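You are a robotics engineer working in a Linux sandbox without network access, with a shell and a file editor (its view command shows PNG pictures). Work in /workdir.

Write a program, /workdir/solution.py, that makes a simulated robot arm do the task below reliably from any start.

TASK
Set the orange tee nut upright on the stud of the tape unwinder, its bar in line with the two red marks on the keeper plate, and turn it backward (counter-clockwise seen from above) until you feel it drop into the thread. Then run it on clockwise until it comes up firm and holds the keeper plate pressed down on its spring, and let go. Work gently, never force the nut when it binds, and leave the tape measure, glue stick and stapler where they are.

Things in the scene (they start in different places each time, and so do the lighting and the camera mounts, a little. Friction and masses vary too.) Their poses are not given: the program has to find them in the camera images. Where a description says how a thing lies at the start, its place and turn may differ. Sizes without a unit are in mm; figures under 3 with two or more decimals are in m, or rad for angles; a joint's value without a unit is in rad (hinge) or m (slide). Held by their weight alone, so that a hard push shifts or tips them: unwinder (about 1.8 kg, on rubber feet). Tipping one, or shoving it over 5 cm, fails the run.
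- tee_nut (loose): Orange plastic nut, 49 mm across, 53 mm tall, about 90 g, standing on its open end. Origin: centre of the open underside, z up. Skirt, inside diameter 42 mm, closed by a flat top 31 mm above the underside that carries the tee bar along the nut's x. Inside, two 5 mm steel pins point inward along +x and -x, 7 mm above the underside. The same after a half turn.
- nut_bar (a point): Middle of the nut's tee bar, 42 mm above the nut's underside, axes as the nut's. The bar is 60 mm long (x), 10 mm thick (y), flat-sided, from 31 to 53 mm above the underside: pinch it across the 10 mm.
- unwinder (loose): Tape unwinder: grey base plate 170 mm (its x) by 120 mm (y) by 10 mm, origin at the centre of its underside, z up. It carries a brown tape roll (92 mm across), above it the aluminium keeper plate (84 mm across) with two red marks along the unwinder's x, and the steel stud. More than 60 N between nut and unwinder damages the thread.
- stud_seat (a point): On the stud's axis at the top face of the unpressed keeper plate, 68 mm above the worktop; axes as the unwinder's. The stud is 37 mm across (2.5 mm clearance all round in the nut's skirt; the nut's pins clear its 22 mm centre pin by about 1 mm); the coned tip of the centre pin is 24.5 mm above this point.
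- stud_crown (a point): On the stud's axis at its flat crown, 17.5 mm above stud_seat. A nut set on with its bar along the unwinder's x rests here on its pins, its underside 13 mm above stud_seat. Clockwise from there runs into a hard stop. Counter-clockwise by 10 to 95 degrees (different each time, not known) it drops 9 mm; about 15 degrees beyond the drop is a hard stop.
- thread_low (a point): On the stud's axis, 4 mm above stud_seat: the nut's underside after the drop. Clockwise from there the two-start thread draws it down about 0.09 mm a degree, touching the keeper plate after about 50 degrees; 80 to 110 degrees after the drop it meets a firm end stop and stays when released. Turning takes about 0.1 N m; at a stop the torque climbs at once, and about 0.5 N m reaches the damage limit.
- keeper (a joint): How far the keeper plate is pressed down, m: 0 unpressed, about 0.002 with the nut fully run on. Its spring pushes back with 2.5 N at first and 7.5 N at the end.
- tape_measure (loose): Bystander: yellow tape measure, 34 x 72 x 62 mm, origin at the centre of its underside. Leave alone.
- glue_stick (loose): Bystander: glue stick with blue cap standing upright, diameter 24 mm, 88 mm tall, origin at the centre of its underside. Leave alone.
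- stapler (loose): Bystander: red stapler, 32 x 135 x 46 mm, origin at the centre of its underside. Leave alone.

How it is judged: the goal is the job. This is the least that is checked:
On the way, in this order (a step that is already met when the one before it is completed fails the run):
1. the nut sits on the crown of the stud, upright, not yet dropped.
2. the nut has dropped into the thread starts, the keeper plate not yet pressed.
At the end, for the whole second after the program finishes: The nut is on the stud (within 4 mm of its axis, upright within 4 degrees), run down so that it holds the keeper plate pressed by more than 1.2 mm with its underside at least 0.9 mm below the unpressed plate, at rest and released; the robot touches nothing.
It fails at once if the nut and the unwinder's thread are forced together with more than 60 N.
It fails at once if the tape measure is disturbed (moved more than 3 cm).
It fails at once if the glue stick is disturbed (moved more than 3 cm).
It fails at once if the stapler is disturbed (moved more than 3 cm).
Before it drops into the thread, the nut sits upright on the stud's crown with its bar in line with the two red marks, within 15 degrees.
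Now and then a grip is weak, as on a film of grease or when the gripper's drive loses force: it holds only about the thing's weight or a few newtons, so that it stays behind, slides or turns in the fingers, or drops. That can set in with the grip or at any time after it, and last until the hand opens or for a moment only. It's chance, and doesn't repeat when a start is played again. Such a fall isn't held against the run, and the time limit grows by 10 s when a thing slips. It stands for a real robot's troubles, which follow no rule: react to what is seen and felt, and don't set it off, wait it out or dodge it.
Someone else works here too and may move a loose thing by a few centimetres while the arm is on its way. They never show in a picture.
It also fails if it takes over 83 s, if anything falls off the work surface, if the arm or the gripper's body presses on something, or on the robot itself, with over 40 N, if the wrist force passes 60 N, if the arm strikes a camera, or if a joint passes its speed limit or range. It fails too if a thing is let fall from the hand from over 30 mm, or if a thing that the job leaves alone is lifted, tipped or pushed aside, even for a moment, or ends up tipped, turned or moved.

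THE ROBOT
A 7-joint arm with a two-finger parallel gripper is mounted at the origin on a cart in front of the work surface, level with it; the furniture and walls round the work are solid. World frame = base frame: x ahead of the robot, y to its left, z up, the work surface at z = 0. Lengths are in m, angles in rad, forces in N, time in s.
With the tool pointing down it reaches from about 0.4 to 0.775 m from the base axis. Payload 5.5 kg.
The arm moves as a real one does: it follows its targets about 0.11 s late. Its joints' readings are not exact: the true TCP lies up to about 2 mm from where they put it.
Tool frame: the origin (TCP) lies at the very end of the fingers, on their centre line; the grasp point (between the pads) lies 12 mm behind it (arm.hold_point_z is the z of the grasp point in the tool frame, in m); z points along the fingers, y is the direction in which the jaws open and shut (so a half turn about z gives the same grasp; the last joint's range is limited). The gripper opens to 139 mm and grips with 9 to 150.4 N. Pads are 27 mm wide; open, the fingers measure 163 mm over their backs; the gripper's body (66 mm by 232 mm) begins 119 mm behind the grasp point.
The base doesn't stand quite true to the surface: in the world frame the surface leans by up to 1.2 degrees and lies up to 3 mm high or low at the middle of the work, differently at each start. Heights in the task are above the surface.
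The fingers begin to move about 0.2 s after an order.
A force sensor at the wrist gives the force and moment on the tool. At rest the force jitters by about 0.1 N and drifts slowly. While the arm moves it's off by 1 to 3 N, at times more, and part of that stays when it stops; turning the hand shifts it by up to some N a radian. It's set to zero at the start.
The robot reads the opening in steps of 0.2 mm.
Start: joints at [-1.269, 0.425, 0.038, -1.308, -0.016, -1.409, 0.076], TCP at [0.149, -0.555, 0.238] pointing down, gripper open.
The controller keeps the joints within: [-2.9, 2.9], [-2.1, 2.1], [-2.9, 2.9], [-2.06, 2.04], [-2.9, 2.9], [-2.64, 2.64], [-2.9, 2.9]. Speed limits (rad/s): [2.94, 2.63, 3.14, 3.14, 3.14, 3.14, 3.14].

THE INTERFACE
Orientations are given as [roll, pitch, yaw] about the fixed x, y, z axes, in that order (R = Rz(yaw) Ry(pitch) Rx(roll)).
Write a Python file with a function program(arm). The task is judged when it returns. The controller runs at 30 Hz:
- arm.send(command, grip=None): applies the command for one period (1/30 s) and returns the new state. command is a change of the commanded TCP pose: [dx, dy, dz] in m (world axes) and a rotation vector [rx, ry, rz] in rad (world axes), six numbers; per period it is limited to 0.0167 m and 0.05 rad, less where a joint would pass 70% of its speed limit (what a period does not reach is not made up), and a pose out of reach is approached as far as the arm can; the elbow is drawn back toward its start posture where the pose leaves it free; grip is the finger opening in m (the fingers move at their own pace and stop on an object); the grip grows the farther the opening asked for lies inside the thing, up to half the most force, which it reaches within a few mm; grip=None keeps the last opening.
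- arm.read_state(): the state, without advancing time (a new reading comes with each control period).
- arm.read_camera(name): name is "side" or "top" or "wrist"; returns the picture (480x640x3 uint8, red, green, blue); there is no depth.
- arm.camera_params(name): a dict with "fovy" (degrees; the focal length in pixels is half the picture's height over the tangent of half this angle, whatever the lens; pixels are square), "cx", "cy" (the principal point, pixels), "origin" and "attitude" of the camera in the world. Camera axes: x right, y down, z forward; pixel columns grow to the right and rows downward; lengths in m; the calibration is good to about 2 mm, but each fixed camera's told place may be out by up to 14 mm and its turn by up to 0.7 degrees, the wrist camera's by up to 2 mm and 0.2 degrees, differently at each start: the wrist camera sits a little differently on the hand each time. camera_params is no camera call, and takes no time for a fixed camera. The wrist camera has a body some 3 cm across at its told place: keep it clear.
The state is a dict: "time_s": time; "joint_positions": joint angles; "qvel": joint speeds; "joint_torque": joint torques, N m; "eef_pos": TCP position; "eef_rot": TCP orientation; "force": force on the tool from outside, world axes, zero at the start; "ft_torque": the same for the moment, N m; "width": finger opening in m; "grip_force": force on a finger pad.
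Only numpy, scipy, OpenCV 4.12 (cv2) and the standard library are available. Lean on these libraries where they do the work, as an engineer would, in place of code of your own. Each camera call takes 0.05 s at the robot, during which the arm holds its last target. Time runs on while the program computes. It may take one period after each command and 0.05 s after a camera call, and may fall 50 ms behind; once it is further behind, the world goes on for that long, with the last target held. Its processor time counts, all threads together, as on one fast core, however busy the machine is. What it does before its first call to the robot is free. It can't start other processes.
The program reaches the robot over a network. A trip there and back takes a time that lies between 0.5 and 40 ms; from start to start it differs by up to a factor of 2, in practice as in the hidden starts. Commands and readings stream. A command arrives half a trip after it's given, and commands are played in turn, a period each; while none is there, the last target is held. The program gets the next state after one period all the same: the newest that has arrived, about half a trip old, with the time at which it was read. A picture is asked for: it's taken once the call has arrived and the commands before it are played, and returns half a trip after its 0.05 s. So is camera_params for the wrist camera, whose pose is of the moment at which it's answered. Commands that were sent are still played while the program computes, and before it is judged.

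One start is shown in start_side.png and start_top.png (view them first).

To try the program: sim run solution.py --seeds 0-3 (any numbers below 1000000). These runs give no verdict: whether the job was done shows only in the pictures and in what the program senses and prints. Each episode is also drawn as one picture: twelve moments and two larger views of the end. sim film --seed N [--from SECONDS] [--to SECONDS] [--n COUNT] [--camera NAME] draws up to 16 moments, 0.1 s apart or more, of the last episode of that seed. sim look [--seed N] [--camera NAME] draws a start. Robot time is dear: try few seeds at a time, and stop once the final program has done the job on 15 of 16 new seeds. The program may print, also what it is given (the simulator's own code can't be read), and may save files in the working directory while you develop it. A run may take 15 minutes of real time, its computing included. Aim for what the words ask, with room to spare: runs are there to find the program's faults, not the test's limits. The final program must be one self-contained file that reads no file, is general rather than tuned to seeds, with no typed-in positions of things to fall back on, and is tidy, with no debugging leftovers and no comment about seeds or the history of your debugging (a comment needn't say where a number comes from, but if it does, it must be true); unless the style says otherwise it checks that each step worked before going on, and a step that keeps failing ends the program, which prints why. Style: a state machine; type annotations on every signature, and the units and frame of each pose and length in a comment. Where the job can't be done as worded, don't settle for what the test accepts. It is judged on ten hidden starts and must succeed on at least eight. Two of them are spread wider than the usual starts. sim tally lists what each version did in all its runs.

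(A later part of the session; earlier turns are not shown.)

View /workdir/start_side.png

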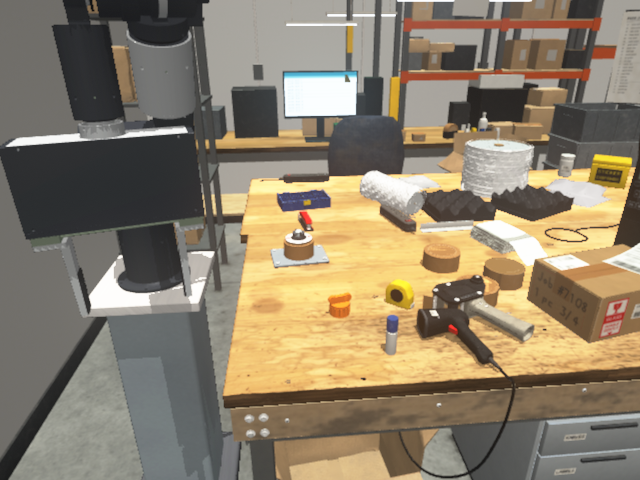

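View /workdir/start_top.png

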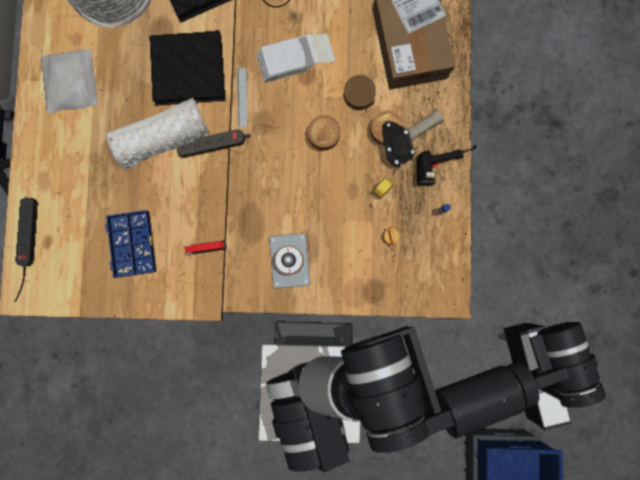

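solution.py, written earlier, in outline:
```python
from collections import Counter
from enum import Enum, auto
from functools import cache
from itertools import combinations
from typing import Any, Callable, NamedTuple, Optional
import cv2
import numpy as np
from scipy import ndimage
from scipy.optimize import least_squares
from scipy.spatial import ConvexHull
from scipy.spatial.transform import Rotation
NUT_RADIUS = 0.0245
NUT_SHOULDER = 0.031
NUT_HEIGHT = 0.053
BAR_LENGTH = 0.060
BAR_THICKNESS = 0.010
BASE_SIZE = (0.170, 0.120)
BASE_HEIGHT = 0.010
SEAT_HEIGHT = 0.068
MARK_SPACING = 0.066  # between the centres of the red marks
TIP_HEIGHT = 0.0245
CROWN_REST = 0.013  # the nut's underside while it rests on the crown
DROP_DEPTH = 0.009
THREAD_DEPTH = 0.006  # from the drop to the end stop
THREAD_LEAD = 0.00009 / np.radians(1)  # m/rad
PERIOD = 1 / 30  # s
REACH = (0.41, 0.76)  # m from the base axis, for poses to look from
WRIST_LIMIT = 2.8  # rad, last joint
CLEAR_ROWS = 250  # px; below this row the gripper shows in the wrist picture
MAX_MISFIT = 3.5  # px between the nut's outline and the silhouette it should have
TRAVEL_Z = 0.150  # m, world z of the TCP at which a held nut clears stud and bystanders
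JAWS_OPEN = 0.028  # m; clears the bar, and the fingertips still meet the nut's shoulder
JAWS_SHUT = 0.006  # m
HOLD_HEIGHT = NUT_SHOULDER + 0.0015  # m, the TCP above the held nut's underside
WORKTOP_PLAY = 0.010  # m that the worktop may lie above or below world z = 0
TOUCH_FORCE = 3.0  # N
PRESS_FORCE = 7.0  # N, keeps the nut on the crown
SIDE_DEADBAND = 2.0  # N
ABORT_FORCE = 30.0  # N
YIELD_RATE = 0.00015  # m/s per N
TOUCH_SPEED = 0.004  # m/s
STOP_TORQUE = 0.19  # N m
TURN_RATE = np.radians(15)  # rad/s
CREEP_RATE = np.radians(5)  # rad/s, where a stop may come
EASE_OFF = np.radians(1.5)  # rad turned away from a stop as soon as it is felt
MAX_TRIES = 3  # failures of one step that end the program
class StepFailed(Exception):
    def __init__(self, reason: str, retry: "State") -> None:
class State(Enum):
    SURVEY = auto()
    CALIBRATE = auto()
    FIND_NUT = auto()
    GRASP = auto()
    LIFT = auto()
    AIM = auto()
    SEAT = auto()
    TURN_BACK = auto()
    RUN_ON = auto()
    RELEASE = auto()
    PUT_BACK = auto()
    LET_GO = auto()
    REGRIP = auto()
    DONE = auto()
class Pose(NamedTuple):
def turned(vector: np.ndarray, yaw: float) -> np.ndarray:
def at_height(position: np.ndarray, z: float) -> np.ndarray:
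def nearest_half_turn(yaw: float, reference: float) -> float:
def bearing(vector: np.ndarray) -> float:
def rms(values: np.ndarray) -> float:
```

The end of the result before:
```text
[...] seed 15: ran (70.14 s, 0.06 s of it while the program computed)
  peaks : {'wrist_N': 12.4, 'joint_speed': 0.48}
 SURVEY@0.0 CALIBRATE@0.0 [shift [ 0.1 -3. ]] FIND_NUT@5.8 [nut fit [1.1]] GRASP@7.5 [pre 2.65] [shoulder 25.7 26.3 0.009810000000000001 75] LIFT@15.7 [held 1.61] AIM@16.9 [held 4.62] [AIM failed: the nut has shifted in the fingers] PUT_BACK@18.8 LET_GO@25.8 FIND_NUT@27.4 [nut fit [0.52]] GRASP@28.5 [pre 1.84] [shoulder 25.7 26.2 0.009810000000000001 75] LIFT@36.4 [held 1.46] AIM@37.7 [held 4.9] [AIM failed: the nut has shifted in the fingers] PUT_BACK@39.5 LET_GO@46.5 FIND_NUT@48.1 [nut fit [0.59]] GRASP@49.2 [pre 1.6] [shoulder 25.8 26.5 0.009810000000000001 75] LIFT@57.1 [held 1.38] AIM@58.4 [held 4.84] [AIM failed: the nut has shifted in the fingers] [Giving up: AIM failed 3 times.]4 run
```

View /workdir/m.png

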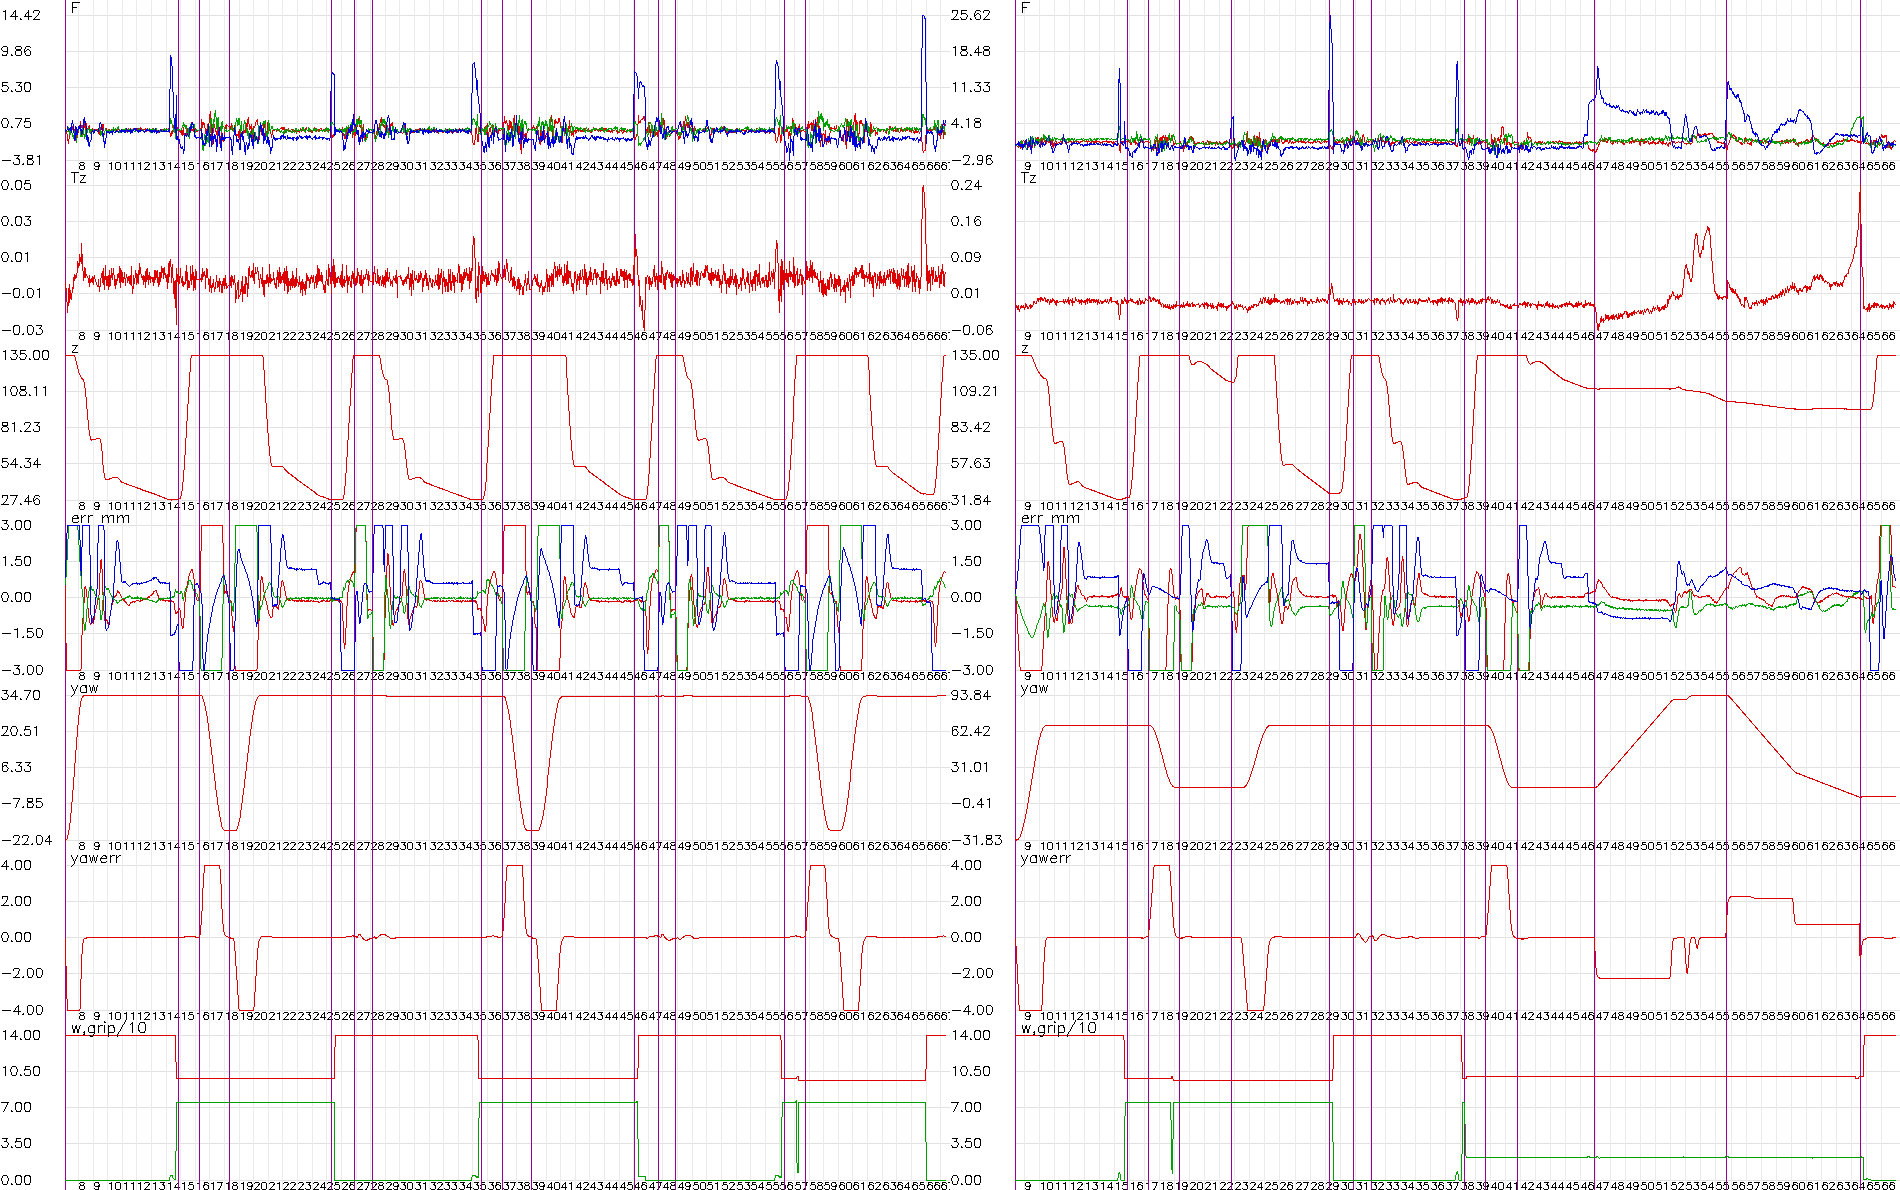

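```bash
cd /workdir; cat > a2.py <<'E'
from solution import *
import pickle
np.set_printoptions(precision=2,suppress=True,linewidth=200)
A=[];B=[]
for seed,tag in((2,'AIM'),(15,'AIM'),(13,'RELEASE'),(13,'AIM'),(8,'SEAT')):
    log,shots,marks=pickle.load(open(f'd/s{seed}.pk','rb'))
    m,n,im,p,st=[s for s in shots if s[0]==tag][0]; v=View(im,p,np.zeros(3)); a=im[...,::-1].copy()
    for o in nut_outlines(v): a[o[:,1],o[:,0]]=(255,0,0)
    sl=np.s_[70:315,245:425]
    A.append(cv2.resize(a[sl],None,fx=2.2,fy=2.2)); B.append(cv2.cvtColor(cv2.resize((np.clip(v.saturation[sl],0,1)**2*255).astype(np.uint8),None,fx=2.2,fy=2.2),8))
    print(seed,v.wood_saturation)
    for m,n,im,p,st in shots:
        if m in('CALIBRATE','AIM'):
            r=measure_seat(View(im,p,np.zeros(3))); print(' ',m,r and r.position*1e3)
cv2.imwrite('m2.png',np.vstack([np.hstack(A),np.hstack(B)]))
for seed,a,b in((8,18.2,18.9),(2,56.7,57.3)):
  for c,s in pickle.load(open(f'd/s{seed}.pk','rb'))[0]:
    if a<s['time_s']<b: print(round(s['time_s'],2),s['eef_pos']*1e3,s['force'],round(s['width']*1e3,1),round(s['grip_force'],1))
E
python3 a2.py
```

View /workdir/m2.png

```text
2 0.581348717212677
  CALIBRATE [430.67 -27.19  68.16]
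  CALIBRATE [429.12 -28.09  65.61]
  AIM None
  AIM None
  AIM None
15 0.5827542543411255
  CALIBRATE [612.6   33.46  68.13]
  CALIBRATE [608.79  35.18  68.22]
  AIM [610.68  34.73  68.5 ]
  AIM [610.63  34.61  68.2 ]
  AIM [610.76  34.63  69.1 ]
13 0.5429432392120361
  CALIBRATE [598.8  192.55  71.56]
  CALIBRATE [599.74 193.34  69.16]
  AIM [599.35 192.59  69.96]
13 0.5398610830307007
  CALIBRATE [598.8  192.55  71.56]
  CALIBRATE [599.74 193.34  69.16]
  AIM [599.35 192.59  69.96]
8 0.594269335269928
  CALIBRATE [561.31 146.74  68.62]
  CALIBRATE [559.68 146.88  66.67]
  AIM [560.02 146.72  66.37]
  AIM [559.93 146.46  66.78]
18.21 [480.43 -65.91 150.27] [ 1.71 -1.38 -0.64] 9.8 75.2
18.24 [483.37 -55.05 150.29] [ 2.42 -0.1  -0.8 ] 9.8 75.2
18.27 [485.97 -44.14 150.22] [ 2.64  0.89 -0.16] 9.8 75.2
18.31 [488.32 -33.3  150.24] [ 2.13 -1.15  0.34] 9.8 75.2
18.34 [490.39 -22.52 150.22] [0.04 0.61 0.03] 9.8 75.2
18.38 [492.21 -11.85 150.21] [1.52 1.3  0.59] 9.8 75.2
18.41 [493.74  -1.39 150.19] [2.69 0.36 0.31] 9.8 75.2
18.44 [495.09   8.86 150.19] [ 2.09 -0.07 -0.31] 9.8 75.2
18.48 [496.13  18.81 150.18] [ 0.9  -0.12 -0.75] 9.8 75.2
18.51 [496.92  28.42 150.16] [0.48 0.73 0.34] 9.8 75.2
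18.54 [497.55  37.69 150.17] [1.96 0.57 0.14] 9.8 75.2
18.57 [497.95  46.5  150.13] [2.63 1.15 0.54] 9.8 75.2
18.61 [498.18  54.9  150.1 ] [ 2.45  1.68 -0.18] 9.8 75.2
18.64 [498.28  62.8  150.11] [ 2.89  2.31 -0.97] 9.8 75.2
18.68 [498.28  70.18 150.1 ] [ 2.47  2.   -0.94] 9.8 75.2
18.71 [498.17  76.99 150.09] [ 1.15  0.83 -0.89] 9.8 75.2
18.74 [497.96  83.22 150.07] [ 1.34  0.56 -0.96] 9.8 75.2
18.77 [497.72  88.83 150.04] [ 2.33  0.9  -0.17] 9.8 42.3
18.81 [497.48  93.78 150.04] [ 2.69  1.1  -0.03] 10.0 13.5
18.84 [497.16  98.   150.01] [ 1.81  1.85 -0.03] 10.0 7.6
18.88 [496.93 101.56 150.02] [ 1.58  1.31 -0.26] 10.0 6.7
56.73 [ 616.11 -256.72   57.78] [-0.91  0.52 -0.71] 9.8 75.1
56.77 [ 616.35 -256.69   63.58] [-0.19 -0.29 -1.2 ] 9.8 75.1
56.8 [ 616.56 -256.7    69.67] [ 0.17 -0.13 -1.3 ] 9.8 75.1
56.83 [ 616.67 -256.69   75.92] [ 0.56  0.9  -1.34] 9.8 75.1
56.87 [ 616.83 -256.68   82.29] [ 1.28  0.95 -1.95] 9.8 75.1
56.9 [ 616.9  -256.69   88.69] [ 0.89  1.34 -3.07] 9.8 75.1
56.93 [ 616.99 -256.74   95.13] [ 0.15  1.18 -1.42] 9.8 75.1
56.97 [ 617.06 -256.78  101.47] [ 0.19 -0.05 -0.88] 9.8 75.1
57.0 [ 617.13 -256.8   107.73] [-0.12 -0.11 -0.52] 9.8 75.1
57.03 [ 617.2  -256.86  113.79] [0.59 1.16 0.11] 9.8 75.1
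57.07 [ 617.24 -256.86  119.58] [-0.1  -0.22 -0.04] 9.8 75.1
57.1 [ 617.3  -256.88  125.07] [0.48 0.53 0.43] 9.8 75.1
57.13 [ 617.37 -256.94  130.22] [-0.11  0.11 -0.37] 9.8 76.3
57.17 [ 617.42 -256.98  134.89] [-0.5   0.03 -0.38] 9.8 24.3
57.2 [ 617.44 -256.99  139.05] [-0.51 -0.05 -0.66] 10.0 9.5
57.23 [ 617.4  -257.07  142.57] [-0.45  0.56  0.26] 10.0 7.4
57.27 [ 617.36 -257.13  145.46] [-0.49 -0.15  0.2 ] 10.0 6.9
```

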